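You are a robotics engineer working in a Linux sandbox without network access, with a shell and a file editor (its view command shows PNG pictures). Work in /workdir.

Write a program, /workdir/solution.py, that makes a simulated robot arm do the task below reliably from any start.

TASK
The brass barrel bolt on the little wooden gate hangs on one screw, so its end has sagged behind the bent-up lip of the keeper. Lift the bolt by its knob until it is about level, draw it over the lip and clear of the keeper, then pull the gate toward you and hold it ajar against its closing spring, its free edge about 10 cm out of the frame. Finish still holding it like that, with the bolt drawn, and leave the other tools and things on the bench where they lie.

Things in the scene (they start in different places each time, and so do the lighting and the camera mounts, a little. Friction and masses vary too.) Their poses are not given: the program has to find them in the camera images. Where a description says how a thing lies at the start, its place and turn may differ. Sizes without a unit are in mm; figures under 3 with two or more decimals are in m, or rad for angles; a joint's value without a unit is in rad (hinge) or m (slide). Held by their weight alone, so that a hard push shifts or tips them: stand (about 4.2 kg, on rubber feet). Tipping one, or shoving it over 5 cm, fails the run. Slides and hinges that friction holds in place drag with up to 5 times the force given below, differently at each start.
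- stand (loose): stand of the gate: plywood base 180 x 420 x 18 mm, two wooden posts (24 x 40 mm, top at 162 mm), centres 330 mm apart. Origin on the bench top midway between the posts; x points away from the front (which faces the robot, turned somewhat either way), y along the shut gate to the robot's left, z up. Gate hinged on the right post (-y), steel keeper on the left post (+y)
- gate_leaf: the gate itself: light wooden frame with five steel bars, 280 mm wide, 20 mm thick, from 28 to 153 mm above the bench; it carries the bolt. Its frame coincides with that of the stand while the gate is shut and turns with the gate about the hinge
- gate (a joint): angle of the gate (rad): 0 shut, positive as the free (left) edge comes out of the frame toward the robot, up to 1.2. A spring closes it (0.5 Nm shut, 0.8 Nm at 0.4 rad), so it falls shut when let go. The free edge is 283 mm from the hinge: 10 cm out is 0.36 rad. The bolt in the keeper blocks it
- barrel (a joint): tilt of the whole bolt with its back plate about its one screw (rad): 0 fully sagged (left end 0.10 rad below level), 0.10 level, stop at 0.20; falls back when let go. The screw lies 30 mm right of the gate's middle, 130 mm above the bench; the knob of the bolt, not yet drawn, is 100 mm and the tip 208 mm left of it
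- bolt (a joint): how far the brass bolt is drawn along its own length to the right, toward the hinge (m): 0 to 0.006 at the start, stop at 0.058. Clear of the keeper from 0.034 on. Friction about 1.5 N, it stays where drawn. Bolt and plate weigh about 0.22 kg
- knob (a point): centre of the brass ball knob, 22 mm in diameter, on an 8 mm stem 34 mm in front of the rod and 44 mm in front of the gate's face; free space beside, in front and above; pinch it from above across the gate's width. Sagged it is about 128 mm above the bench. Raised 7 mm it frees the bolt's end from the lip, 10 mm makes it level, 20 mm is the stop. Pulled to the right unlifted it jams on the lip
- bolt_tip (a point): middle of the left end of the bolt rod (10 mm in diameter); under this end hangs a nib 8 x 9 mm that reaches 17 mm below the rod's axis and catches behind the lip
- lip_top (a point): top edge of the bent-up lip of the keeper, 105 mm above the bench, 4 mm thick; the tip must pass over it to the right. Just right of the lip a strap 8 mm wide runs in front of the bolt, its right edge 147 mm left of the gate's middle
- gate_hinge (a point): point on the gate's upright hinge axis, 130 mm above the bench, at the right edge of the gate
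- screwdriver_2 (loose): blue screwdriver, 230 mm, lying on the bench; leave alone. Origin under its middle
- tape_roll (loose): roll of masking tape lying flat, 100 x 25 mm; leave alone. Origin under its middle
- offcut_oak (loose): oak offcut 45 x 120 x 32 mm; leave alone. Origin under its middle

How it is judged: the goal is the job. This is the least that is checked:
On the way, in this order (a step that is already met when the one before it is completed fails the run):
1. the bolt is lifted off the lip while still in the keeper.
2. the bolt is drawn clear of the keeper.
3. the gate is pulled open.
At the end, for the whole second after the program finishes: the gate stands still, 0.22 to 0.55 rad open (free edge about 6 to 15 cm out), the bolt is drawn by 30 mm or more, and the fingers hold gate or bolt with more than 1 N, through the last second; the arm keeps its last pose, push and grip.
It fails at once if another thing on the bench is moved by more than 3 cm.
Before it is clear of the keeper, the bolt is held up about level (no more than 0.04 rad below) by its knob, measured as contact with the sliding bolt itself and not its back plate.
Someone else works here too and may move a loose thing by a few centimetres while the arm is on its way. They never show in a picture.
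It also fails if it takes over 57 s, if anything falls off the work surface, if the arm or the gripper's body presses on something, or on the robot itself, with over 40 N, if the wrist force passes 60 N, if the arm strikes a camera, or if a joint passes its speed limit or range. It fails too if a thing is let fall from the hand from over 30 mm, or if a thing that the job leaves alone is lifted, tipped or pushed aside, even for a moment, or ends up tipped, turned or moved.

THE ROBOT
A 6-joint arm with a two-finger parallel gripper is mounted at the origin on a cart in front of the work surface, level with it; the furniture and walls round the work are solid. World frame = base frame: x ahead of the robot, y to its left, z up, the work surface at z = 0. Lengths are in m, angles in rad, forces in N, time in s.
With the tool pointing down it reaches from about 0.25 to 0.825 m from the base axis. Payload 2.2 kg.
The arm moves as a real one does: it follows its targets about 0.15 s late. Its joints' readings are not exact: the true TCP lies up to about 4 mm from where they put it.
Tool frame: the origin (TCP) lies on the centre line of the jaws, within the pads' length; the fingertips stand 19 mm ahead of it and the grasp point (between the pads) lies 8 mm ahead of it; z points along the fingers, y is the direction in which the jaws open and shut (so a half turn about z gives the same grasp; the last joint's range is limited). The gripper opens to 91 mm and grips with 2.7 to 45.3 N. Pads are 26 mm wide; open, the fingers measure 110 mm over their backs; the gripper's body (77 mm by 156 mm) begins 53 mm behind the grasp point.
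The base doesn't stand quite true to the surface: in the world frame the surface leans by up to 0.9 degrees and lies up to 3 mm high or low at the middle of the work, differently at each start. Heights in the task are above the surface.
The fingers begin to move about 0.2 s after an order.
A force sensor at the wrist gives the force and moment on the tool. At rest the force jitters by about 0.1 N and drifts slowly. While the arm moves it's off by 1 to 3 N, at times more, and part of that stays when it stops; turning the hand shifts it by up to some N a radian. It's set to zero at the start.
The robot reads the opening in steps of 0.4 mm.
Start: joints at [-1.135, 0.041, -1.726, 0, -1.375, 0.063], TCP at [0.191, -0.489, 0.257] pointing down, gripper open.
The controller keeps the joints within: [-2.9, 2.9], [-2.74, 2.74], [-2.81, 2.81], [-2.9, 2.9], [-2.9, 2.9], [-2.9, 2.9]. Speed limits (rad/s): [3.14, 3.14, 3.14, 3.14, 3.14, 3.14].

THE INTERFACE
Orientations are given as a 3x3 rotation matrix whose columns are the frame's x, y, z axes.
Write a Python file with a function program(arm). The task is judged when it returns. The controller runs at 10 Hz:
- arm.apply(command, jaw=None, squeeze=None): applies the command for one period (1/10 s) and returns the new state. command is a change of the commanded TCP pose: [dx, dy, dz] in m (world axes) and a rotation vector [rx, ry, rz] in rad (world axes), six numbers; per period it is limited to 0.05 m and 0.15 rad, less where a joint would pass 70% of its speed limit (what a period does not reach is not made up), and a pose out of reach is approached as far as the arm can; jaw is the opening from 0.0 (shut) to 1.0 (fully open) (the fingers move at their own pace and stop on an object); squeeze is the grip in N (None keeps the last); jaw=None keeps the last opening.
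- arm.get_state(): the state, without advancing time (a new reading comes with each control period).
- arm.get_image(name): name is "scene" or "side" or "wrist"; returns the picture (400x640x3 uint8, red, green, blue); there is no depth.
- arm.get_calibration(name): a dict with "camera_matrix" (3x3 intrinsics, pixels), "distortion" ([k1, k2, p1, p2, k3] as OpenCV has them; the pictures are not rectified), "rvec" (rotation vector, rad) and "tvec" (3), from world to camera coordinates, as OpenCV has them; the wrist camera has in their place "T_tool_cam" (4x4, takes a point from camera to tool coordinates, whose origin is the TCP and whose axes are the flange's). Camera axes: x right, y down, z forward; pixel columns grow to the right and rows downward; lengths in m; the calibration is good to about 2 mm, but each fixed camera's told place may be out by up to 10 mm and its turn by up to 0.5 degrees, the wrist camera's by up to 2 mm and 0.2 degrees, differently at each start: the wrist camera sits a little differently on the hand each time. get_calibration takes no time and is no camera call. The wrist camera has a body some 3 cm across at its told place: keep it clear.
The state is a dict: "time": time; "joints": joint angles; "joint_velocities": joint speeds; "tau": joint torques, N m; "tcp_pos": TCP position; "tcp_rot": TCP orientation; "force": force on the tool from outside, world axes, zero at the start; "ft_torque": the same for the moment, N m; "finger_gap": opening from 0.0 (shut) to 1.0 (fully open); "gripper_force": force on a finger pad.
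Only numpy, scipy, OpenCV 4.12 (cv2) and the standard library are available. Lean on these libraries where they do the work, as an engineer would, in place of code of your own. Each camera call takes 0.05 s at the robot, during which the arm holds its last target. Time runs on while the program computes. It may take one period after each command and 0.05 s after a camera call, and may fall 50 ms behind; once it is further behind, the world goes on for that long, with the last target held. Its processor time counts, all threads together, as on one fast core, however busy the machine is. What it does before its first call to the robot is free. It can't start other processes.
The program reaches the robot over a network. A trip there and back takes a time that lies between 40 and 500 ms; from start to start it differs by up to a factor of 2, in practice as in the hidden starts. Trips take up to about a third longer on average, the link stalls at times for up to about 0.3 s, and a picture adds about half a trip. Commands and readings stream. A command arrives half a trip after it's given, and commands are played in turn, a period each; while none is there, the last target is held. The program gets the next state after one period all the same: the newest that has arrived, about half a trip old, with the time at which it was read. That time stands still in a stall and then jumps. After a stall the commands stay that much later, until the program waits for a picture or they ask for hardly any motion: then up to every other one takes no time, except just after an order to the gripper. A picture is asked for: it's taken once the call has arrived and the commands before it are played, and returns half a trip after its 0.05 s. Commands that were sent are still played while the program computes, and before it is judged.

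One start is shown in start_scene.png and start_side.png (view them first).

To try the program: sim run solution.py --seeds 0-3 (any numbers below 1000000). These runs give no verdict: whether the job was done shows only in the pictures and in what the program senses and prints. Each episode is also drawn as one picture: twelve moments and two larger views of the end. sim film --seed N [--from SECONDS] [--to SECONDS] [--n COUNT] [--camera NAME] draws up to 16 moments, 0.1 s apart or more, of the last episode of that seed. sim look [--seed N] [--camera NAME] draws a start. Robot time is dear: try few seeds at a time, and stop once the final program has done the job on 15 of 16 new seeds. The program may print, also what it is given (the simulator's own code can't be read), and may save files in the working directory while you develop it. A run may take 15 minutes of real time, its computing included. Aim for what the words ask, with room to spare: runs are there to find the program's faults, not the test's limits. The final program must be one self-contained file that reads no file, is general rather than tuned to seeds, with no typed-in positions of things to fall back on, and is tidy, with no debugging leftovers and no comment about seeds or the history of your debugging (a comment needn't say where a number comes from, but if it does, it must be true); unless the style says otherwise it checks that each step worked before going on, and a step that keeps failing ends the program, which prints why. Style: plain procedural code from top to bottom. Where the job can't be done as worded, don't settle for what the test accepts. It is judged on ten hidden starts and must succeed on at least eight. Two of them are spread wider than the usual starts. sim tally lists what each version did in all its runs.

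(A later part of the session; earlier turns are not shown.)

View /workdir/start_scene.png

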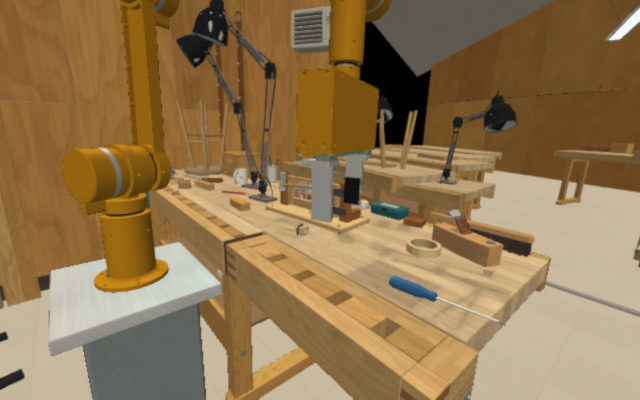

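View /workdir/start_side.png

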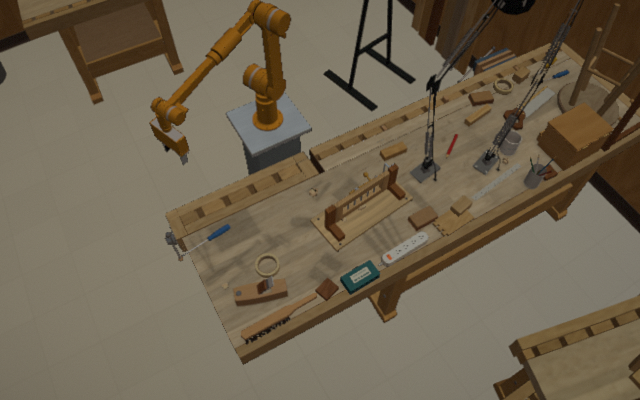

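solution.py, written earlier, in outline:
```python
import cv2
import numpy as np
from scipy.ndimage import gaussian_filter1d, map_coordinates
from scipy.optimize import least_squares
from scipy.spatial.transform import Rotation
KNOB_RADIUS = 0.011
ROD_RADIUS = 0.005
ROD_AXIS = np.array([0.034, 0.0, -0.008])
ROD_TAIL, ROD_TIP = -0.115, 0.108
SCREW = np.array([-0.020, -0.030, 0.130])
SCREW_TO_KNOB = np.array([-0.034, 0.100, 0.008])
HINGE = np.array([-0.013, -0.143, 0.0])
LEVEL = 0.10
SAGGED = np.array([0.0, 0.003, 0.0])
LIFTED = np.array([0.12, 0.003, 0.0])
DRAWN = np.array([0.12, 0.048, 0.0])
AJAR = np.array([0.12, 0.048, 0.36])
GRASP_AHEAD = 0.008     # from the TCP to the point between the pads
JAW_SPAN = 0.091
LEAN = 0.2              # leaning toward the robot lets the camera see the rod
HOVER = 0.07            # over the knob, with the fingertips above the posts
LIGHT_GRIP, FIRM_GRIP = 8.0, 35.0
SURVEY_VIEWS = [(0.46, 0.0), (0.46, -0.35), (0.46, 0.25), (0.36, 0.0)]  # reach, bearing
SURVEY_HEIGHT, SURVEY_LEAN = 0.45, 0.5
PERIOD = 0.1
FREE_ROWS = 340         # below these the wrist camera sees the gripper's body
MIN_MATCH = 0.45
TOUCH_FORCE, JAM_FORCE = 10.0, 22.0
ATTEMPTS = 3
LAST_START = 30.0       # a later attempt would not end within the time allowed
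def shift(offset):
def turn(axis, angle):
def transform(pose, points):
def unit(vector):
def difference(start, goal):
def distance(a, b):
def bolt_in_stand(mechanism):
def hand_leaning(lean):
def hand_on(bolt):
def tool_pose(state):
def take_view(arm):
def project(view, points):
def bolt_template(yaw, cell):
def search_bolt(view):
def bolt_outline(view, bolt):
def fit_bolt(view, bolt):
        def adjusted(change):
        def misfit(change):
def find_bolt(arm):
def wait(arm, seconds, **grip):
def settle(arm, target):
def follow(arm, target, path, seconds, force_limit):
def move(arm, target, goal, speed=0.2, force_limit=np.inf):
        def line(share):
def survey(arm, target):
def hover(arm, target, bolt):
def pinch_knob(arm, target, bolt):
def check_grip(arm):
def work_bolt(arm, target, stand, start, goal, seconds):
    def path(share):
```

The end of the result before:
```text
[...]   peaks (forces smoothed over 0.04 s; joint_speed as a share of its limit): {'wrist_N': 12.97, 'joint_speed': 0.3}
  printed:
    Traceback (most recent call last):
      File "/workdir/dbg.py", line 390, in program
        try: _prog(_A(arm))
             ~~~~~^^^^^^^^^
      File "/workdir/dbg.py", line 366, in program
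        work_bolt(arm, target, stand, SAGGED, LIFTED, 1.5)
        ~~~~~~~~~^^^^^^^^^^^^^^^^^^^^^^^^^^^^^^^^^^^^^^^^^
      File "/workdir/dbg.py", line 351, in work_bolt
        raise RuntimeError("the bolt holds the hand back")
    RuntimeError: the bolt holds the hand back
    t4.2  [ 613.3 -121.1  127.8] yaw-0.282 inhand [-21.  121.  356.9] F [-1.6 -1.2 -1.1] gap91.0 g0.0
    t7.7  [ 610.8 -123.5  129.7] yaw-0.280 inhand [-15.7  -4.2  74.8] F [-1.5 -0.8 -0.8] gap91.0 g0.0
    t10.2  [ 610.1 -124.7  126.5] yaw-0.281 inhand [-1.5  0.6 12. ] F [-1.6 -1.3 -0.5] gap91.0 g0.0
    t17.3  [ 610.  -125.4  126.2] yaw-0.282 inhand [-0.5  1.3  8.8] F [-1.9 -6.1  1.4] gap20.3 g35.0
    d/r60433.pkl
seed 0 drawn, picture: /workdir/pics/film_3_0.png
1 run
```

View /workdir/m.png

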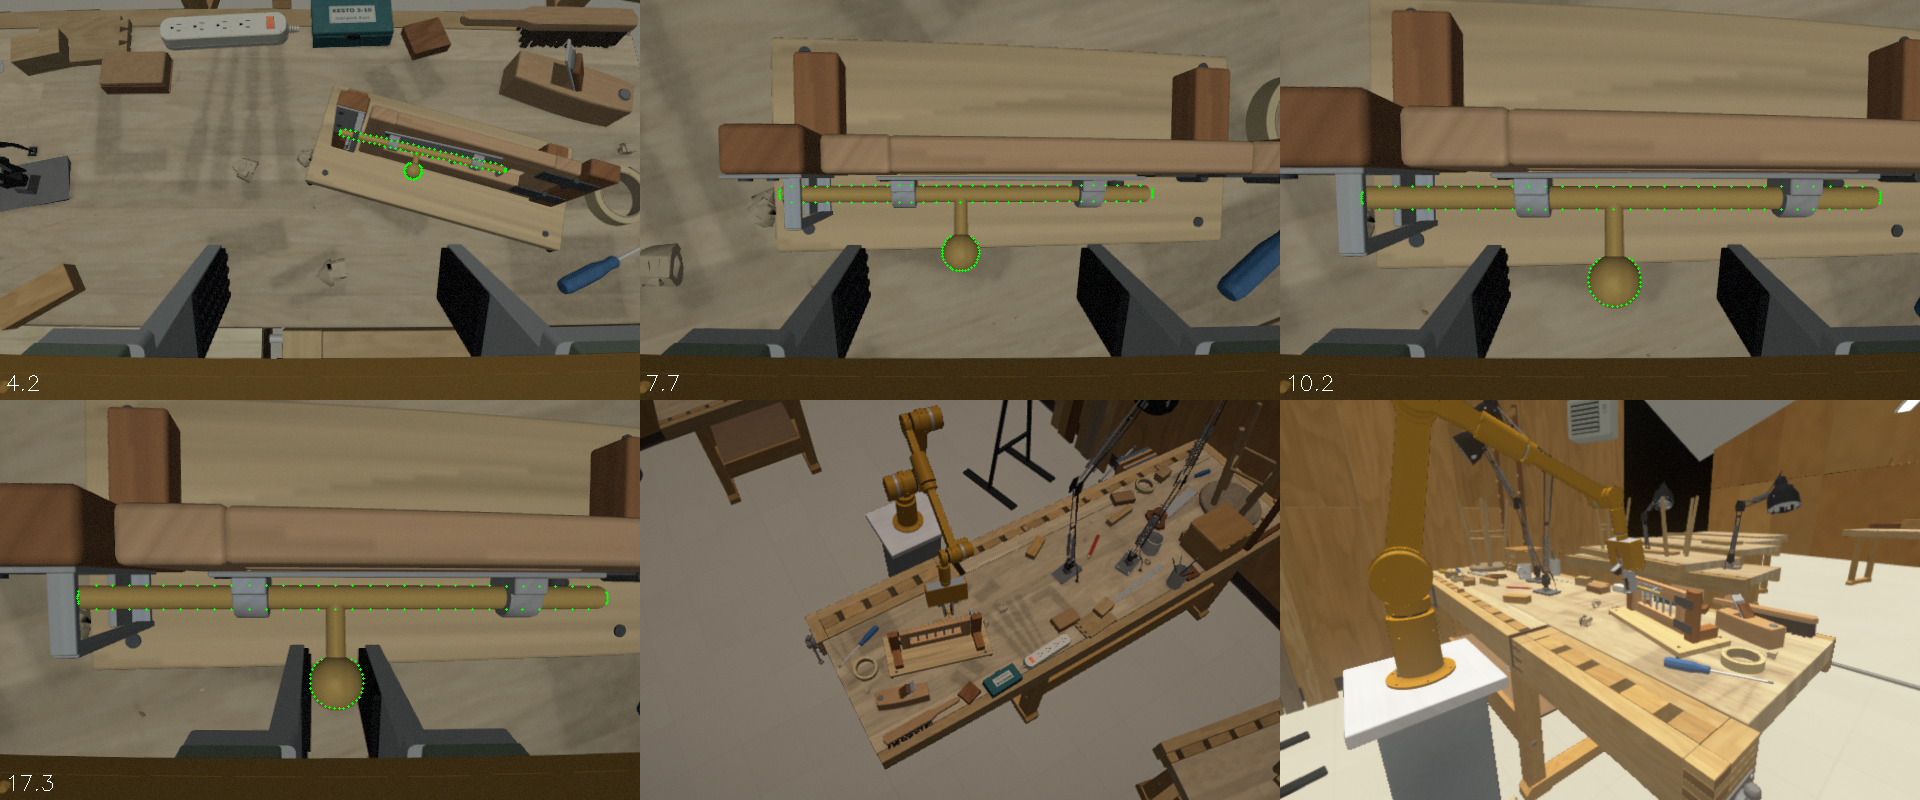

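```bash
cd /workdir; cat > log.py <<'E'
import pickle,sys
from solution import *
np.set_printoptions(precision=1,suppress=True,linewidth=200,formatter={'float':'{:6.1f}'.format})
L=pickle.load(open(sys.argv[1],'rb'));t0=float(sys.argv[2]);k=int(sys.argv[3]) if len(sys.argv)>3 else 1
b=[f[3] for f in L['fits'] if f[3] is not None][2];R=turn('z',np.arctan2(b[1,0],b[0,0]))[:3,:3]
cum=np.zeros(6);p0=None
for i,(c,s) in enumerate(L['states']):
    if s['time']<t0: continue
    if p0 is None:p0=tool_pose(s)
    cum+=c;d=difference(p0,tool_pose(s))
    if i%k==0:print('%5.2f'%s['time'],R.T@cum[:3]*1e3,R.T@d[:3]*1e3,R.T@(d-cum)[3:]*1e3,'F',R.T@s['force'],'%.1f %.1f'%(s['finger_gap']*91,s['gripper_force']))
E
python3 log.py d/r60433.pkl 10.1
```

```text
10.36 [  -0.0   -0.1   -0.3] [   0.0    0.0    0.0] [   0.0   -0.0    0.1] F [  -1.5   -1.4   -0.4] 91.0 0.0
10.43 [  -0.1   -0.5   -1.1] [   0.0    0.0    0.0] [   0.0   -0.0    0.4] F [  -1.5   -1.4   -0.4] 91.0 0.0
10.54 [  -0.2   -0.9   -2.1] [   0.0    0.0    0.0] [   0.0   -0.0    0.7] F [  -1.5   -1.3   -0.4] 91.0 0.0
10.66 [  -0.3   -1.2   -2.9] [   0.0   -0.0    0.0] [  -0.0    0.0    1.0] F [  -1.4   -1.3   -0.4] 91.0 0.0
10.75 [  -0.3   -1.3   -3.2] [   0.0   -0.0    0.0] [  -0.0    0.0    1.1] F [  -1.7   -1.3   -0.4] 91.0 0.0
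10.86 [  -0.3   -1.3   -3.2] [  -0.2   -0.3   -1.1] [   0.1    0.2    1.0] F [  -1.7   -1.2   -0.4] 91.0 0.0
10.95 [  -0.3   -1.3   -3.2] [  -0.5   -0.8   -2.3] [   0.0    1.0    0.5] F [  -1.4   -1.0   -0.7] 91.0 0.0
11.06 [  -0.3   -1.3   -3.2] [  -0.6   -1.1   -3.1] [   0.2    1.0    0.1] F [  -1.4   -1.0   -0.6] 91.0 0.0
11.16 [  -0.3   -1.3   -3.2] [  -0.5   -1.5   -3.4] [  -0.4    0.6   -0.1] F [  -1.9   -1.0   -0.8] 91.0 0.0
11.26 [  -0.3   -1.3   -3.2] [  -0.4   -1.5   -3.4] [  -0.5    0.4   -0.0] F [  -1.7   -1.2   -0.8] 91.0 0.0
11.34 [  -0.3   -1.3   -3.2] [  -0.4   -1.5   -3.4] [  -0.4    0.3   -0.1] F [  -1.8   -1.0   -0.9] 91.0 0.0
11.44 [  -0.3   -1.3   -3.2] [  -0.4   -1.5   -3.4] [  -0.4    0.3   -0.0] F [  -1.8   -1.1   -0.8] 91.0 0.0
11.53 [  -0.3   -1.3   -3.2] [  -0.4   -1.5   -3.4] [  -0.4    0.3   -0.0] F [  -1.8   -1.1   -0.7] 91.0 0.0
11.66 [  -0.3   -1.3   -3.2] [  -0.4   -1.5   -3.4] [  -0.4    0.3   -0.0] F [  -1.8   -1.1   -0.7] 91.0 0.0
11.74 [  -0.3   -1.3   -3.2] [  -0.4   -1.5   -3.4] [  -0.4    0.3   -0.0] F [  -1.8   -1.1   -0.8] 91.0 0.0
11.86 [  -0.3   -1.3   -3.2] [  -0.4   -1.5   -3.4] [  -0.4    0.3   -0.0] F [  -1.7   -1.0   -0.7] 83.2 0.0
11.95 [  -0.3   -1.3   -3.2] [  -0.4   -1.5   -3.4] [  -0.4    0.3   -0.0] F [  -1.7   -1.1   -0.9] 73.4 0.0
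12.06 [  -0.3   -1.3   -3.2] [  -0.4   -1.5   -3.4] [  -0.4    0.3   -0.0] F [  -1.7   -1.0   -0.8] 61.7 0.0
12.14 [  -0.3   -1.3   -3.2] [  -0.4   -1.5   -3.4] [  -0.4    0.3   -0.0] F [  -1.7   -1.0   -0.9] 52.3 0.0
12.25 [  -0.3   -1.3   -3.2] [  -0.4   -1.5   -3.4] [  -0.4    0.3   -0.0] F [  -1.7   -1.0   -0.8] 40.6 0.0
12.35 [  -0.3   -1.3   -3.2] [  -0.4   -1.5   -3.4] [  -0.4    0.3   -0.0] F [  -1.7   -1.0   -0.8] 29.3 0.0
12.46 [  -0.3   -1.3   -3.2] [  -0.4   -0.9   -3.5] [   0.9    0.0   -0.1] F [  -3.8    7.9   -0.9] 21.1 8.0
12.55 [  -0.3   -1.3   -3.2] [  -0.4   -0.9   -3.5] [   0.9    0.0   -0.1] F [  -3.5    7.4   -0.8] 21.1 8.0
12.66 [  -0.3   -1.3   -3.2] [  -0.4   -0.9   -3.5] [   1.0    0.0   -0.1] F [  -3.4    7.5   -0.7] 21.1 8.0
12.73 [  -0.3   -1.3   -3.2] [  -0.4   -0.9   -3.5] [   1.0    0.0   -0.1] F [  -3.5    7.4   -0.8] 21.1 8.0
12.83 [  -0.3   -1.3   -3.2] [  -0.4   -0.9   -3.5] [   1.0    0.0   -0.1] F [  -3.4    7.4   -0.8] 21.1 8.0
12.96 [  -0.3   -1.3   -3.2] [  -0.4   -0.9   -3.5] [   1.0    0.0   -0.1] F [  -3.4    7.4   -0.7] 21.1 8.0
13.04 [  -0.3   -1.2   -3.2] [  -0.4   -0.9   -3.5] [   1.0    0.0   -0.1] F [  -3.5    7.4   -0.7] 21.1 8.0
13.14 [  -0.3   -1.1   -3.2] [  -0.4   -0.9   -3.5] [   0.9    0.0   -0.1] F [  -3.4    7.4   -0.7] 21.1 8.0
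13.25 [  -0.3   -0.9   -3.3] [  -0.4   -0.9   -3.5] [   0.9    0.0   -0.1] F [  -3.4    7.4   -0.7] 21.1 8.0
13.36 [  -0.3   -0.7   -3.3] [  -0.4   -0.9   -3.5] [   1.0    0.0   -0.1] F [  -3.5    7.4   -0.8] 21.1 8.0
13.46 [  -0.3   -0.6   -3.3] [  -0.4   -0.9   -3.5] [   0.9    0.0   -0.1] F [  -3.5    7.4   -0.8] 21.1 8.0
13.56 [  -0.3   -0.6   -3.3] [  -0.4   -0.9   -3.5] [   1.0    0.0   -0.1] F [  -3.5    7.3   -0.7] 21.1 8.0
13.66 [  -0.3   -0.6   -3.3] [  -0.4   -0.9   -3.5] [   1.0    0.0   -0.1] F [  -3.4    7.4   -0.8] 21.1 8.0
13.76 [  -0.3   -0.6   -3.3] [  -0.4   -0.9   -3.5] [   0.9    0.0   -0.1] F [  -3.5    7.4   -0.8] 21.1 8.0
13.82 [  -0.3   -0.6   -3.3] [  -0.4   -0.9   -3.5] [   1.0    0.0   -0.1] F [  -3.5    7.4   -0.7] 21.1 8.0
13.94 [  -0.3   -0.6   -3.3] [  -0.4   -0.9   -3.5] [   1.0    0.0   -0.5] F [  -3.6    7.5   -0.8] 21.1 8.0
14.05 [  -0.3   -0.6   -3.3] [  -0.4   -0.9   -3.5] [   1.0   -0.0   -0.5] F [  -3.6    7.5   -0.8] 21.1 8.0
14.14 [  -0.3   -0.6   -3.3] [  -0.4   -0.9   -3.5] [   1.0   -0.0   -0.5] F [  -3.5    7.5   -0.9] 21.1 8.0
14.25 [  -0.3   -0.4   -3.3] [  -0.4   -0.9   -3.5] [   1.0   -0.0   -0.5] F [  -3.6    7.5   -0.7] 21.1 8.0
14.36 [  -0.3   -0.2   -3.3] [  -0.4   -0.9   -3.5] [   1.0   -0.0   -0.5] F [  -3.6    7.4   -0.8] 21.1 8.0
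14.44 [  -0.3    0.0   -3.4] [  -0.4   -0.9   -3.5] [   1.0   -0.0   -0.5] F [  -3.5    7.5   -0.7] 21.1 8.0
14.56 [  -0.3    0.1   -3.4] [  -0.4   -0.9   -3.5] [   1.0   -0.0   -0.5] F [  -3.5    7.4   -0.7] 21.1 8.0
14.66 [  -0.3    0.1   -3.4] [  -0.4   -0.9   -3.5] [   1.1   -0.1   -0.7] F [  -3.7    7.4   -0.8] 21.1 8.0
14.75 [  -0.3    0.1   -3.4] [  -0.4   -0.9   -3.5] [   1.1   -0.1   -1.1] F [  -3.4    5.9   -0.8] 21.1 8.0
14.82 [  -0.3    0.1   -3.4] [  -0.4   -0.8   -3.5] [   1.1   -0.1   -1.3] F [  -3.3    5.8   -0.9] 21.1 8.0
14.96 [  -0.3    0.1   -3.4] [  -0.4   -0.8   -3.5] [   1.2   -0.1   -1.5] F [  -3.3    5.6   -0.8] 21.1 8.0
15.06 [  -0.3    0.1   -3.4] [  -0.4   -0.8   -3.5] [   1.2   -0.1   -1.6] F [  -3.3    5.7   -0.9] 21.1 8.0
15.16 [  -0.3    0.1   -3.4] [  -0.4   -0.8   -3.5] [   1.2   -0.1   -1.6] F [  -3.3    5.6   -0.9] 21.1 8.0
15.22 [  -0.3    0.1   -3.4] [  -0.4   -0.8   -3.5] [   1.2   -0.1   -1.6] F [  -3.3    5.5   -0.9] 21.1 8.0
15.36 [  -0.3    0.3   -3.4] [  -0.4   -0.8   -3.5] [   1.2   -0.1   -1.6] F [  -3.3    5.5   -0.8] 21.1 8.0
15.44 [  -0.3    0.5   -3.4] [  -0.4   -0.8   -3.5] [   1.2   -0.1   -1.6] F [  -3.3    5.5   -0.8] 21.1 8.0
15.54 [  -0.3    0.7   -3.4] [  -0.4   -0.8   -3.5] [   1.2   -0.1   -1.6] F [  -3.3    5.5   -0.8] 21.1 8.0
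15.65 [  -0.3    0.8   -3.4] [  -0.4   -0.8   -3.5] [   1.2   -0.1   -1.6] F [  -3.2    5.5   -0.8] 21.1 8.0
15.76 [  -0.3    0.8   -3.4] [  -0.4   -0.8   -3.5] [   1.2   -0.1   -1.9] F [  -3.1    5.6   -0.8] 21.1 8.0
15.86 [  -0.3    0.8   -3.4] [  -0.4   -0.8   -3.5] [   1.2   -0.2   -2.2] F [  -3.1    4.0   -1.0] 21.1 8.0
15.96 [  -0.3    0.8   -3.4] [  -0.4   -0.8   -3.5] [   1.3   -0.2   -2.5] F [  -3.0    3.6   -1.0] 21.1 8.0
16.04 [  -0.3    0.8   -3.4] [  -0.4   -0.7   -3.5] [   1.2   -0.2   -2.8] F [  -3.0    2.0    0.3] 21.1 8.0
16.12 [  -0.3    0.8   -3.4] [  -0.4   -0.7   -3.6] [   1.1   -0.1   -2.6] F [  -2.4    0.6    1.7] 20.3 35.0
16.26 [  -0.3    0.8   -3.4] [  -0.4   -0.7   -3.6] [   0.3   -0.2   -2.3] F [  -2.4   -0.6    1.8] 20.3 35.0
16.36 [  -0.3    0.8   -3.4] [  -0.3   -0.6   -3.6] [  -0.5   -0.2   -1.7] F [  -2.3   -1.8    2.2] 20.3 35.0
16.40 [  -0.3    0.8   -3.4] [  -0.3   -0.6   -3.6] [  -0.7   -0.2   -1.5] F [  -2.4   -2.3    2.2] 20.3 35.0
16.55 [  -0.3    0.8   -3.4] [  -0.3   -0.6   -3.6] [  -1.4   -0.3   -1.0] F [  -2.2   -3.4    2.2] 20.3 35.0
16.63 [  -0.3    0.8   -3.4] [  -0.3   -0.6   -3.6] [  -1.7   -0.2   -0.8] F [  -2.2   -4.1    2.2] 20.3 35.0
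16.76 [  -0.3    0.8   -3.4] [  -0.3   -0.5   -3.6] [  -2.1   -0.3   -0.4] F [  -2.2   -4.8    2.1] 20.3 35.0
16.85 [  -0.3    0.8   -3.4] [  -0.3   -0.5   -3.6] [  -2.3   -0.3   -0.2] F [  -2.1   -5.4    2.1] 20.3 35.0
17.43 [  -0.3    0.8   -3.3] [  -0.3   -0.4   -3.7] [  -3.8   -0.2    0.2] F [  -1.9   -6.0    2.0] 20.3 35.0
17.53 [  -0.3    0.7   -3.0] [  -0.3   -0.4   -3.6] [  -7.2   -0.3    0.2] F [  -1.9   -5.9    1.9] 20.3 35.0
17.60 [  -0.3    0.7   -2.4] [  -0.3   -0.4   -3.6] [ -12.7   -0.3    0.2] F [  -1.9   -6.0    1.9] 20.3 35.0
17.73 [  -0.3    0.7   -1.7] [  -0.3   -0.4   -3.6] [ -20.2   -0.3    0.2] F [  -2.0   -5.9    1.9] 20.3 35.0
17.83 [  -0.3    0.6   -0.8] [  -0.3   -0.4   -3.6] [ -29.3   -0.3    0.2] F [  -2.0   -5.9    1.9] 20.3 35.0
17.89 [  -0.3    0.5    0.2] [  -0.3   -0.4   -3.6] [ -39.7   -0.2    0.6] F [  -1.9   -5.7    2.0] 20.3 35.0
18.02 [  -0.3    0.4    1.3] [  -0.5    0.7   -3.9] [ -47.5    0.9    4.7] F [  -0.1   -5.5    5.2] 20.3 35.0
18.12 [  -0.3    0.2    2.4] [  -0.8    1.2   -4.1] [ -53.6    2.1    6.5] F [   1.3   -4.9   11.3] 20.3 35.0
18.21 [  -0.3    0.1    3.6] [  -1.2    1.1   -4.1] [ -58.6    3.4    7.5] F [   1.1   -5.4   10.7] 20.3 35.0
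18.32 [  -0.3   -0.1    4.7] [  -1.6    1.0   -3.9] [ -59.3    4.8    7.9] F [   1.7   -5.7    7.1] 20.3 35.0
18.43 [  -0.3   -0.2    5.7] [  -2.1    0.8   -3.7] [ -57.1    6.4    8.2] F [   1.6   -5.7    5.2] 20.3 35.0
18.53 [  -0.3   -0.4    6.6] [  -2.4    0.7   -3.4] [ -55.8    7.3    8.3] F [   1.8   -5.2    5.0] 20.3 35.0
18.63 [  -0.3   -0.5    7.3] [  -2.3    0.6   -2.5] [ -53.0    7.0    8.2] F [   1.3   -4.8    4.3] 20.3 35.0
18.73 [  -0.3   -0.6    7.8] [  -2.1    0.6   -1.5] [ -48.0    6.3    8.2] F [   1.2   -5.0    4.6] 20.3 35.0
18.83 [  -0.3   -0.6    8.2] [  -1.9    0.6   -0.5] [ -40.7    5.5    8.1] F [   1.0   -4.3    4.6] 20.3 35.0
18.92 [  -0.3   -0.7    8.3] [  -1.7    0.5    0.3] [ -33.6    4.9    7.9] F [   1.7   -4.7    4.6] 20.3 35.0
19.03 [  -0.3   -0.7    8.3] [  -1.5    0.5    1.3] [ -23.7    4.0    7.7] F [   1.2   -4.7    4.7] 20.3 35.0
19.13 [  -0.3   -0.7    8.3] [  -1.3    0.4    1.9] [ -17.2    3.3    7.6] F [   1.2   -4.6    4.7] 20.3 35.0
19.23 [  -0.3   -0.7    8.3] [  -1.3    0.4    2.3] [ -13.0    3.6    7.5] F [   1.0   -4.1    4.7] 20.3 35.0
19.33 [  -0.3   -0.7    8.3] [  -1.4    0.3    2.5] [ -10.8    3.7    7.5] F [   1.0   -4.3    4.4] 20.3 35.0
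19.43 [  -0.3   -0.7    8.3] [  -1.4    0.3    2.6] [ -10.1    3.7    7.5] F [   1.1   -4.3    4.6] 20.3 35.0
19.52 [  -0.3   -0.7    8.3] [  -1.3    0.3    2.6] [  -9.9    3.7    7.6] F [   1.3   -4.4    4.5] 20.3 35.0
19.63 [  -0.3   -0.7    8.3] [  -1.3    0.3    2.6] [  -9.9    3.7    7.6] F [   1.2   -4.3    4.5] 20.3 35.0
19.71 [  -0.3   -0.7    8.3] [  -1.3    0.3    2.6] [  -9.9    3.7    7.6] F [   1.2   -4.3    4.6] 20.3 35.0
19.82 [  -0.3   -0.7    8.3] [  -1.3    0.3    2.6] [  -9.9    3.7    7.6] F [   1.2   -4.4    4.6] 20.3 35.0
19.93 [  -0.3   -0.7    8.3] [  -1.3    0.3    2.6] [  -9.9    3.7    7.6] F [   1.2   -4.3    4.5] 20.3 35.0
20.02 [  -0.3   -0.7    8.3] [  -1.3    0.3    2.6] [  -9.9    3.7    7.6] F [   1.2   -4.3    4.6] 20.3 35.0
20.12 [  -0.3   -0.7    8.3] [  -1.3    0.3    2.6] [  -9.9    3.7    7.6] F [   1.2   -4.4    4.6] 20.3 35.0
20.23 [  -0.3   -0.7    8.3] [  -1.4    0.3    2.6] [  -9.9    3.7    7.6] F [   1.2   -4.3    4.5] 20.3 35.0
20.33 [  -0.3   -0.7    8.3] [  -1.4    0.3    2.6] [  -9.9    3.7    7.6] F [   1.2   -4.3    4.6] 20.3 35.0
20.43 [  -0.3   -0.7    8.3] [  -1.4    0.3    2.6] [  -9.9    3.7    7.6] F [   1.2   -4.4    4.5] 20.3 35.0
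20.52 [  -0.3   -0.7    8.3] [  -1.3    0.3    2.6] [  -9.9    3.7    7.6] F [   1.2   -4.4    4.6] 20.3 35.0
20.62 [  -0.3   -0.7    8.3] [  -1.3    0.3    2.6] [  -9.9    3.7    7.6] F [   1.2   -4.3    4.5] 20.3 35.0
20.71 [  -0.3   -0.7    8.3] [  -1.3    0.3    2.6] [  -9.9    3.7    7.6] F [   1.2   -4.3    4.5] 20.3 35.0
20.82 [  -0.3   -0.7    8.3] [  -1.3    0.3    2.6] [  -9.9    3.7    7.6] F [   1.3   -4.3    4.6] 20.3 35.0
20.93 [  -0.3   -0.7    8.3] [  -1.3    0.3    2.6] [  -9.9    3.7    7.6] F [   1.2   -4.3    4.5] 20.3 35.0
```

```bash
cd /workdir; python3 log.py d/r60433.pkl 0 | sed -n 20,90p; python3 - <<'E'
import pickle,numpy as np
np.set_printoptions(precision=2,suppress=True,linewidth=200)
L=pickle.load(open('/workdir/d/r60433.pkl','rb'))
q0=None
for c,s in L['states'][70:-12:2]:
    if q0 is None:q0=s['joints'];print(q0)
    print('%.1f'%s['time'],(s['joints']-q0)*1e3,s['tau'],s['tcp_rot'].T@s['ft_torque'])
E
```

```text
 1.85 [ 114.7  507.5  180.4] [  86.4  392.7  134.0] [  43.3  114.1 -246.6] F [  -0.7   -0.8   -1.4] 91.0 0.0
 1.97 [ 118.3  523.3  186.0] [  93.9  427.2  146.2] [  37.4   96.5 -205.1] F [  -0.3   -1.1   -1.1] 91.0 0.0
 2.07 [ 120.8  534.7  190.1] [  99.0  453.5  157.4] [  31.1   78.6 -172.4] F [  -1.4   -1.4   -1.1] 91.0 0.0
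 2.17 [ 122.4  541.6  192.5] [ 104.6  479.6  167.5] [  24.9   59.2 -130.7] F [  -2.5   -1.0   -0.7] 91.0 0.0
 2.27 [ 122.9  544.0  193.3] [ 108.7  498.8  174.3] [  19.9   43.6  -94.1] F [  -2.0   -0.5   -0.2] 91.0 0.0
 2.33 [ 122.9  544.0  193.3] [ 111.4  510.7  178.5] [  16.3   32.6  -68.2] F [  -1.5    0.1   -0.9] 91.0 0.0
 2.47 [ 122.9  544.0  193.3] [ 115.5  529.1  185.2] [  10.6   15.4  -28.7] F [  -1.8   -0.7   -0.9] 91.0 0.0
 2.58 [ 122.9  544.0  193.3] [ 119.0  538.2  189.9] [   5.0    5.4   -9.9] F [  -1.6   -1.2   -0.5] 91.0 0.0
 2.66 [ 122.9  544.0  193.3] [ 120.8  541.8  192.0] [   2.6    1.4   -2.9] F [  -1.4   -1.0   -0.9] 91.0 0.0
 2.77 [ 122.9  544.0  193.3] [ 122.1  543.2  193.1] [   1.1   -0.2   -0.4] F [  -1.5   -1.0   -1.3] 91.0 0.0
 2.86 [ 122.9  544.0  193.3] [ 122.6  543.4  193.5] [   0.4   -0.6   -0.3] F [  -1.7   -1.5   -1.0] 91.0 0.0
 2.97 [ 122.9  544.0  193.3] [ 122.9  543.4  193.7] [  -0.1   -0.9   -0.5] F [  -1.6   -1.3   -0.9] 91.0 0.0
 3.07 [ 122.9  544.0  193.3] [ 123.0  543.4  193.9] [  -0.3   -1.1   -0.6] F [  -1.5   -1.2   -1.1] 91.0 0.0
 4.26 [ 124.7  543.3  191.0] [ 123.1  543.8  194.2] [   1.0   -4.3    2.9] F [  -1.5   -1.3   -1.1] 91.0 0.0
 4.36 [ 129.8  541.2  184.0] [ 123.1  543.8  194.2] [   5.0  -12.4   11.3] F [  -1.6   -1.2   -1.1] 91.0 0.0
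 4.47 [ 138.0  537.8  172.8] [ 123.1  543.8  194.2] [  11.5  -25.6   24.9] F [  -1.7   -1.3   -1.1] 91.0 0.0
 4.57 [ 149.2  533.3  157.6] [ 123.3  543.9  193.8] [  20.4  -42.5   43.3] F [  -1.9   -1.3   -1.3] 91.0 0.0
 4.67 [ 162.8  527.7  139.0] [ 125.6  544.1  191.6] [  30.2  -61.6   64.8] F [  -2.0   -1.5   -0.8] 91.0 0.0
 4.78 [ 178.3  521.4  117.9] [ 130.3  542.8  186.6] [  41.9  -78.8   84.6] F [  -2.1   -1.8   -0.5] 91.0 0.0
 4.88 [ 195.1  514.6   95.0] [ 138.4  539.6  177.9] [  53.2  -92.3  100.8] F [  -1.8   -1.7   -0.7] 91.0 0.0
 4.97 [ 212.6  507.4   71.1] [ 148.6  535.4  165.8] [  65.1 -101.5  115.3] F [  -1.7   -1.3   -0.1] 91.0 0.0
 5.08 [ 230.1  500.3   47.3] [ 162.9  529.5  146.6] [  77.1 -100.1  124.4] F [  -1.7   -1.9   -1.5] 91.0 0.0
 5.17 [ 246.9  493.4   24.4] [ 175.7  523.9  126.8] [  89.5  -96.5  134.2] F [  -2.0   -2.9   -1.5] 91.0 0.0
 5.25 [ 262.4  487.1    3.2] [ 186.9  518.4  106.6] [ 101.6  -90.2  143.3] F [  -1.1   -2.9   -0.3] 91.0 0.0
 5.37 [ 276.0  481.6  -15.3] [ 203.9  510.9   80.8] [ 111.2  -72.7  140.9] F [  -2.3   -1.2   -0.3] 91.0 0.0
 5.47 [ 287.1  477.0  -30.5] [ 222.2  503.4   56.0] [ 117.9  -53.3  133.7] F [  -1.8   -1.2   -0.5] 91.0 0.0
 5.58 [ 295.4  473.7  -41.8] [ 239.0  496.5   32.7] [ 122.9  -31.6  123.8] F [  -2.1   -1.2    0.1] 91.0 0.0
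 5.67 [ 300.5  471.6  -48.7] [ 253.4  490.4   12.4] [ 125.6   -9.6  111.7] F [  -0.5   -0.6   -0.0] 91.0 0.0
 5.77 [ 302.2  470.9  -51.1] [ 267.7  484.5   -7.6] [ 125.7   17.1   94.2] F [  -0.8   -1.5   -0.6] 91.0 0.0
 5.88 [ 302.2  470.9  -51.1] [ 280.7  479.0  -25.9] [ 124.6   44.0   75.6] F [  -0.8   -1.5   -0.4] 91.0 0.0
 5.97 [ 302.2  470.9  -51.1] [ 290.0  475.1  -39.1] [ 123.9   63.1   62.3] F [  -0.9   -1.3   -0.3] 91.0 0.0
 6.07 [ 302.2  470.9  -51.1] [ 296.0  472.6  -47.4] [ 123.4   75.2   53.9] F [  -1.4   -0.5   -0.8] 91.0 0.0
 6.17 [ 302.2  470.9  -51.1] [ 300.1  471.2  -51.3] [ 122.6   80.7   48.3] F [  -1.5   -1.0   -0.4] 91.0 0.0
 6.27 [ 302.2  470.9  -51.1] [ 301.5  470.8  -51.2] [ 121.9   80.2   46.5] F [  -1.6   -1.2   -0.8] 91.0 0.0
 6.33 [ 302.2  470.9  -51.1] [ 302.0  470.8  -50.6] [ 121.5   79.3   46.0] F [  -1.6   -0.9   -0.4] 91.0 0.0
 6.46 [ 302.2  470.9  -51.1] [ 302.2  470.8  -50.3] [ 121.3   78.7   45.6] F [  -1.5   -0.8   -0.6] 91.0 0.0
 6.57 [ 302.2  470.9  -51.1] [ 302.3  470.7  -50.2] [ 121.2   78.5   45.5] F [  -1.6   -0.9   -0.6] 91.0 0.0
 7.77 [ 302.2  470.8  -51.7] [ 302.5  470.6  -50.5] [ 121.3   79.0   45.3] F [  -1.5   -0.9   -0.6] 91.0 0.0
 7.87 [ 302.1  470.8  -53.7] [ 302.5  470.6  -50.5] [ 121.4   79.0   45.2] F [  -1.5   -0.9   -0.6] 91.0 0.0
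 7.94 [ 302.1  470.6  -56.8] [ 302.5  470.6  -50.5] [ 121.3   79.0   45.2] F [  -1.5   -0.8   -0.6] 91.0 0.0
 8.06 [ 302.0  470.4  -61.1] [ 302.5  470.6  -50.5] [ 121.4   79.0   45.0] F [  -1.5   -0.9   -0.7] 91.0 0.0
 8.15 [ 301.8  470.2  -66.2] [ 302.5  470.6  -50.5] [ 121.4   79.0   44.9] F [  -1.7   -0.9   -0.4] 91.0 0.0
 8.26 [ 301.7  470.0  -72.1] [ 303.6  470.9  -51.2] [ 120.9   75.9   44.5] F [  -1.4   -1.1   -0.4] 91.0 0.0
 8.37 [ 301.5  469.7  -78.5] [ 305.3  471.1  -52.3] [ 119.3   71.8   44.3] F [  -1.6   -1.4   -0.3] 91.0 0.0
 8.46 [ 301.3  469.4  -85.1] [ 305.4  470.7  -55.8] [ 119.0   71.2   44.0] F [  -1.7   -1.0   -0.0] 91.0 0.0
 8.56 [ 301.2  469.1  -91.8] [ 304.0  470.2  -62.5] [ 120.1   74.5   44.0] F [  -1.7   -1.1   -0.5] 91.0 0.0
 8.65 [ 301.0  468.8  -98.1] [ 303.0  469.8  -68.9] [ 120.7   76.5   44.1] F [  -1.5   -1.9   -0.9] 91.0 0.0
 8.77 [ 300.9  468.6 -104.0] [ 302.2  469.4  -76.7] [ 121.1   77.9   44.3] F [  -0.9   -0.7   -0.8] 91.0 0.0
 8.82 [ 300.7  468.3 -109.2] [ 302.0  469.3  -80.4] [ 121.1   78.0   44.4] F [  -1.7   -0.7   -1.2] 91.0 0.0
 8.96 [ 300.6  468.1 -113.4] [ 301.6  468.9  -89.3] [ 121.2   78.4   44.6] F [  -1.8   -1.7   -0.5] 91.0 0.0
 9.07 [ 300.6  468.0 -116.6] [ 301.3  468.6  -96.4] [ 121.3   78.7   44.7] F [  -2.0   -1.6   -0.4] 91.0 0.0
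 9.16 [ 300.5  467.9 -118.5] [ 301.1  468.3 -101.9] [ 121.4   78.8   44.8] F [  -1.4   -0.7   -0.4] 91.0 0.0
 9.24 [ 300.5  467.9 -119.2] [ 300.9  468.1 -106.3] [ 121.5   78.9   44.9] F [  -1.7   -0.9   -0.6] 91.0 0.0
 9.37 [ 300.5  467.9 -119.2] [ 300.8  467.9 -111.6] [ 121.4   78.8   45.1] F [  -1.4   -0.7   -0.7] 91.0 0.0
 9.44 [ 300.5  467.9 -119.2] [ 300.8  467.8 -114.2] [ 121.4   78.8   45.2] F [  -1.9   -0.9   -0.3] 91.0 0.0
 9.56 [ 300.5  467.9 -119.2] [ 300.7  467.6 -117.0] [ 121.5   78.8   45.2] F [  -1.4   -1.0   -0.8] 91.0 0.0
 9.67 [ 300.5  467.9 -119.2] [ 300.7  467.6 -118.1] [ 121.4   78.7   45.3] F [  -1.6   -1.4   -0.4] 91.0 0.0
 9.73 [ 300.5  467.9 -119.2] [ 300.7  467.6 -118.2] [ 121.4   78.6   45.3] F [  -1.6   -1.3   -0.6] 91.0 0.0
10.36 [ 300.5  467.8 -119.5] [ 300.8  467.6 -118.2] [ 121.3   78.3   45.4] F [  -1.5   -1.4   -0.4] 91.0 0.0
10.43 [ 300.4  467.4 -120.3] [ 300.8  467.6 -118.2] [ 121.3   78.3   45.7] F [  -1.5   -1.4   -0.4] 91.0 0.0
10.54 [ 300.3  467.0 -121.3] [ 300.8  467.6 -118.2] [ 121.3   78.3   46.0] F [  -1.5   -1.3   -0.4] 91.0 0.0
10.66 [ 300.2  466.7 -122.1] [ 300.8  467.6 -118.2] [ 121.3   78.3   46.3] F [  -1.4   -1.3   -0.4] 91.0 0.0
10.75 [ 300.1  466.6 -122.4] [ 300.8  467.6 -118.2] [ 121.3   78.3   46.4] F [  -1.7   -1.3   -0.4] 91.0 0.0
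10.86 [ 300.1  466.6 -122.4] [ 300.6  467.4 -119.4] [ 121.5   78.5   46.3] F [  -1.7   -1.2   -0.4] 91.0 0.0
10.95 [ 300.1  466.6 -122.4] [ 300.2  466.9 -120.5] [ 121.8   79.4   45.8] F [  -1.4   -1.0   -0.7] 91.0 0.0
11.06 [ 300.1  466.6 -122.4] [ 300.2  466.5 -121.3] [ 121.9   79.3   45.4] F [  -1.4   -1.0   -0.6] 91.0 0.0
11.16 [ 300.1  466.6 -122.4] [ 300.3  466.2 -121.6] [ 121.1   79.2   45.3] F [  -1.9   -1.0   -0.8] 91.0 0.0
11.26 [ 300.1  466.6 -122.4] [ 300.3  466.1 -121.6] [ 121.0   79.0   45.3] F [  -1.7   -1.2   -0.8] 91.0 0.0
11.34 [ 300.1  466.6 -122.4] [ 300.4  466.1 -121.6] [ 121.0   78.9   45.3] F [  -1.8   -1.0   -0.9] 91.0 0.0
11.44 [ 300.1  466.6 -122.4] [ 300.4  466.1 -121.6] [ 121.0   78.9   45.3] F [  -1.8   -1.1   -0.8] 91.0 0.0
11.53 [ 300.1  466.6 -122.4] [ 300.3  466.1 -121.6] [ 121.0   78.9   45.3] F [  -1.8   -1.1   -0.7] 91.0 0.0
[-0.08  0.23 -1.75 -0.16 -0.99  0.26]
9.2 [0. 0. 0. 0. 0. 0.] [-3.61 -8.96  5.7  -1.96  1.81  0.32] [ 0.05 -0.19 -0.01]
9.4 [-0.67  9.16 -9.65 -1.86 18.67  2.63] [-3.6  -9.32  5.72 -1.97  1.78  0.31] [ 0.06 -0.19 -0.01]
9.6 [ -1.07  14.41 -14.79  -2.92  28.92   4.13] [-3.59 -9.85  5.83 -1.96  1.75  0.31] [ 0.05 -0.19 -0.01]
9.7 [ -1.16  15.68 -15.99  -3.22  31.62   4.52] [-3.62 -9.48  5.66 -1.95  1.72  0.31] [ 0.04 -0.19 -0.01]
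10.4 [ -1.14  15.68 -16.    -3.24  31.9    4.57] [-3.64 -8.87  5.24 -1.93  1.71  0.32] [ 0.04 -0.19 -0.  ]
10.7 [ -1.15  15.69 -16.    -3.25  31.89   4.57] [-3.8  -8.41  4.94 -1.96  1.75  0.31] [ 0.03 -0.19 -0.01]
10.9 [ -1.59  16.5  -17.4   -3.24  33.93   4.57] [-3.71 -9.24  5.58 -2.03  1.76  0.33] [ 0.04 -0.19 -0.01]
11.1 [ -2.97  17.97 -19.76  -3.25  37.09   4.57] [-3.53 -9.45  5.62 -2.25  1.75  0.4 ] [ 0.04 -0.18 -0.02]
11.3 [ -3.3   18.24 -20.23  -4.24  38.25   4.98] [-3.59 -9.42  5.6  -1.85  1.72  0.29] [ 0.04 -0.21 -0.01]
11.4 [ -3.31  18.23 -20.22  -4.24  38.33   5.  ] [-3.47 -9.62  5.64 -1.72  1.74  0.27] [ 0.04 -0.2  -0.02]
11.7 [ -3.31  18.24 -20.23  -4.25  38.33   5.  ] [-3.37 -9.77  5.72 -1.57  1.72  0.27] [ 0.04 -0.19 -0.01]
11.9 [ -3.32  18.22 -20.22  -4.24  38.34   4.98] [-3.3  -9.9   5.77 -1.42  1.72  0.24] [ 0.04 -0.19 -0.01]
12.1 [ -3.31  18.22 -20.23  -4.24  38.33   4.99] [ -3.21 -10.04   5.84  -1.27   1.73   0.22] [ 0.04 -0.19 -0.01]
12.2 [ -3.31  18.24 -20.22  -4.23  38.33   4.99] [ -3.15 -10.18   5.91  -1.14   1.71   0.19] [ 0.04 -0.2  -0.01]
12.5 [ -2.91  18.23 -20.24  -2.93  38.89   4.97] [ -3.1  -10.29   5.96  -1.5    1.51   0.18] [ 1.63 -0.54 -0.05]
12.7 [ -2.88  18.23 -20.23  -2.82  38.88   4.95] [ -3.11 -10.3    5.98  -1.37   1.51   0.18] [ 1.52 -0.49 -0.04]
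12.8 [ -2.88  18.23 -20.23  -2.83  38.89   4.95] [ -3.09 -10.3    5.96  -1.38   1.5    0.18] [ 1.51 -0.5  -0.04]
13.0 [ -2.88  18.24 -20.23  -2.83  38.89   4.95] [ -3.09 -10.31   5.96  -1.34   1.51   0.19] [ 1.51 -0.5  -0.04]
13.2 [ -2.89  18.23 -20.23  -2.84  38.88   4.95] [ -3.09 -10.32   5.94  -1.36   1.53   0.19] [ 1.51 -0.5  -0.03]
13.5 [ -2.87  18.23 -20.25  -2.83  38.88   4.95] [ -2.73 -10.15   6.01  -1.36   1.49   0.23] [ 1.51 -0.5  -0.04]
13.7 [ -2.87  18.23 -20.24  -2.82  38.89   4.96] [-1.93 -9.76  6.15 -1.44  1.49  0.34] [ 1.51 -0.49 -0.04]
13.8 [ -2.89  18.22 -20.22  -2.82  38.89   4.94] [-1.65 -9.6   6.18 -1.48  1.48  0.41] [ 1.52 -0.49 -0.04]
14.1 [ -2.88  18.23 -20.24  -2.83  38.87   5.38] [-1.67 -9.57  6.17 -1.48  1.47  0.35] [ 1.52 -0.5  -0.04]
14.2 [ -2.88  18.23 -20.24  -2.83  38.88   5.41] [-1.68 -9.57  6.18 -1.48  1.47  0.37] [ 1.52 -0.5  -0.05]
14.4 [ -2.89  18.22 -20.25  -2.83  38.88   5.4 ] [-1.63 -9.57  6.19 -1.48  1.49  0.36] [ 1.52 -0.5  -0.04]
14.7 [ -2.87  18.23 -20.22  -2.84  38.88   5.64] [-0.94 -9.23  6.31 -1.53  1.48  0.36] [ 1.53 -0.51 -0.05]
14.8 [ -2.77  18.24 -20.25  -2.93  38.85   6.34] [-0.63 -8.95  6.36 -1.55  1.47  0.36] [ 1.21 -0.47 -0.04]
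15.1 [ -2.75  18.23 -20.24  -2.94  38.85   6.68] [-0.54 -8.83  6.42 -1.58  1.43  0.37] [ 1.18 -0.47 -0.05]
15.2 [ -2.74  18.24 -20.25  -2.94  38.85   6.7 ] [-0.54 -8.84  6.42 -1.58  1.41  0.35] [ 1.18 -0.47 -0.05]
15.4 [ -2.75  18.23 -20.25  -2.95  38.85   6.72] [-0.54 -8.85  6.4  -1.58  1.43  0.34] [ 1.17 -0.46 -0.05]
15.7 [ -2.75  18.23 -20.24  -2.96  38.85   6.72] [-0.21 -8.71  6.45 -1.61  1.46  0.37] [ 1.18 -0.47 -0.05]
15.9 [ -2.63  18.23 -20.25  -3.05  38.82   7.45] [ 0.33 -8.3   6.59 -1.64  1.43  0.35] [ 0.9  -0.43 -0.05]
16.0 [ -2.5   18.35 -20.21  -3.21  38.8    8.23] [ 1.52 -8.7   6.97 -1.92  1.31  0.35] [ 0.54 -0.39 -0.04]
16.3 [ -1.99  18.69 -20.15  -4.35  38.8    8.77] [ 3.14 -7.88  7.56 -1.85  1.04  0.33] [ 0.03 -0.22 -0.04]
16.4 [ -1.53  18.86 -20.13  -5.45  38.79   8.95] [ 4.16 -7.73  7.92 -1.5   0.87  0.34] [-0.23 -0.18 -0.02]
16.6 [ -1.08  18.99 -20.15  -6.56  38.74   9.13] [ 5.42 -7.7   8.54 -1.09  0.63  0.28] [-0.55 -0.16  0.  ]
16.9 [ -0.75  19.08 -20.15  -7.29  38.72   9.22] [ 6.33 -7.78  9.13 -0.83  0.42  0.26] [-0.77 -0.17  0.02]
17.5 [ -0.41  19.13 -20.14  -7.62  38.71   9.27] [ 6.68 -7.87  9.46 -0.74  0.31  0.26] [-0.86 -0.15  0.04]
17.7 [ -0.4   19.13 -20.15  -7.6   38.71   9.28] [ 6.15 -8.3   9.52 -0.5   0.31  0.19] [-0.86 -0.15  0.03]
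17.9 [ -0.41  19.13 -20.15  -7.6   38.71   8.91] [  2.86 -11.19  10.06   1.49   0.3   -0.39] [-0.85 -0.15  0.05]
18.1 [ -2.35  18.85 -19.62   5.45  39.16  -4.91] [ -1.24 -20.04  12.03   2.92   0.27  -0.41] [-1.1   0.72  0.07]
18.3 [-10.75  16.13 -19.25  28.87  39.11 -25.3 ] [ -0.97 -21.18  13.51   3.07   0.14  -0.33] [-1.36  0.63 -0.05]
18.5 [-22.05  12.88 -18.47  59.52  39.08 -50.76] [ -1.25 -23.22  15.26   3.07  -0.27  -0.18] [-1.48  0.57 -0.15]
18.7 [-32.06   9.19 -16.23  86.45  39.08 -72.45] [ -1.21 -22.86  15.18   3.02  -0.85  -0.22] [-1.5   0.51 -0.14]
18.9 [-41.19   5.97 -14.07 110.9   39.06 -91.79] [ -1.21 -22.63  15.18   2.83  -1.51  -0.23] [-1.46  0.5  -0.12]
19.1 [ -49.17    3.38  -12.17  132.01   39.07 -108.42] [ -1.19 -22.49  15.2    2.69  -2.17  -0.26] [-1.41  0.46 -0.08]
19.3 [ -52.43    2.36  -11.3   140.57   37.92 -115.31] [ -1.24 -22.45  15.11   2.67  -1.93  -0.24] [-1.4   0.48 -0.1 ]
19.5 [ -52.84    2.25  -11.2   141.68   37.84 -116.32] [ -1.3  -22.57  15.12   2.76  -1.96  -0.25] [-1.41  0.49 -0.1 ]
19.7 [ -52.89    2.25  -11.2   141.74   37.85 -116.4 ] [ -1.3  -22.54  15.16   2.73  -1.95  -0.24] [-1.42  0.49 -0.1 ]
```

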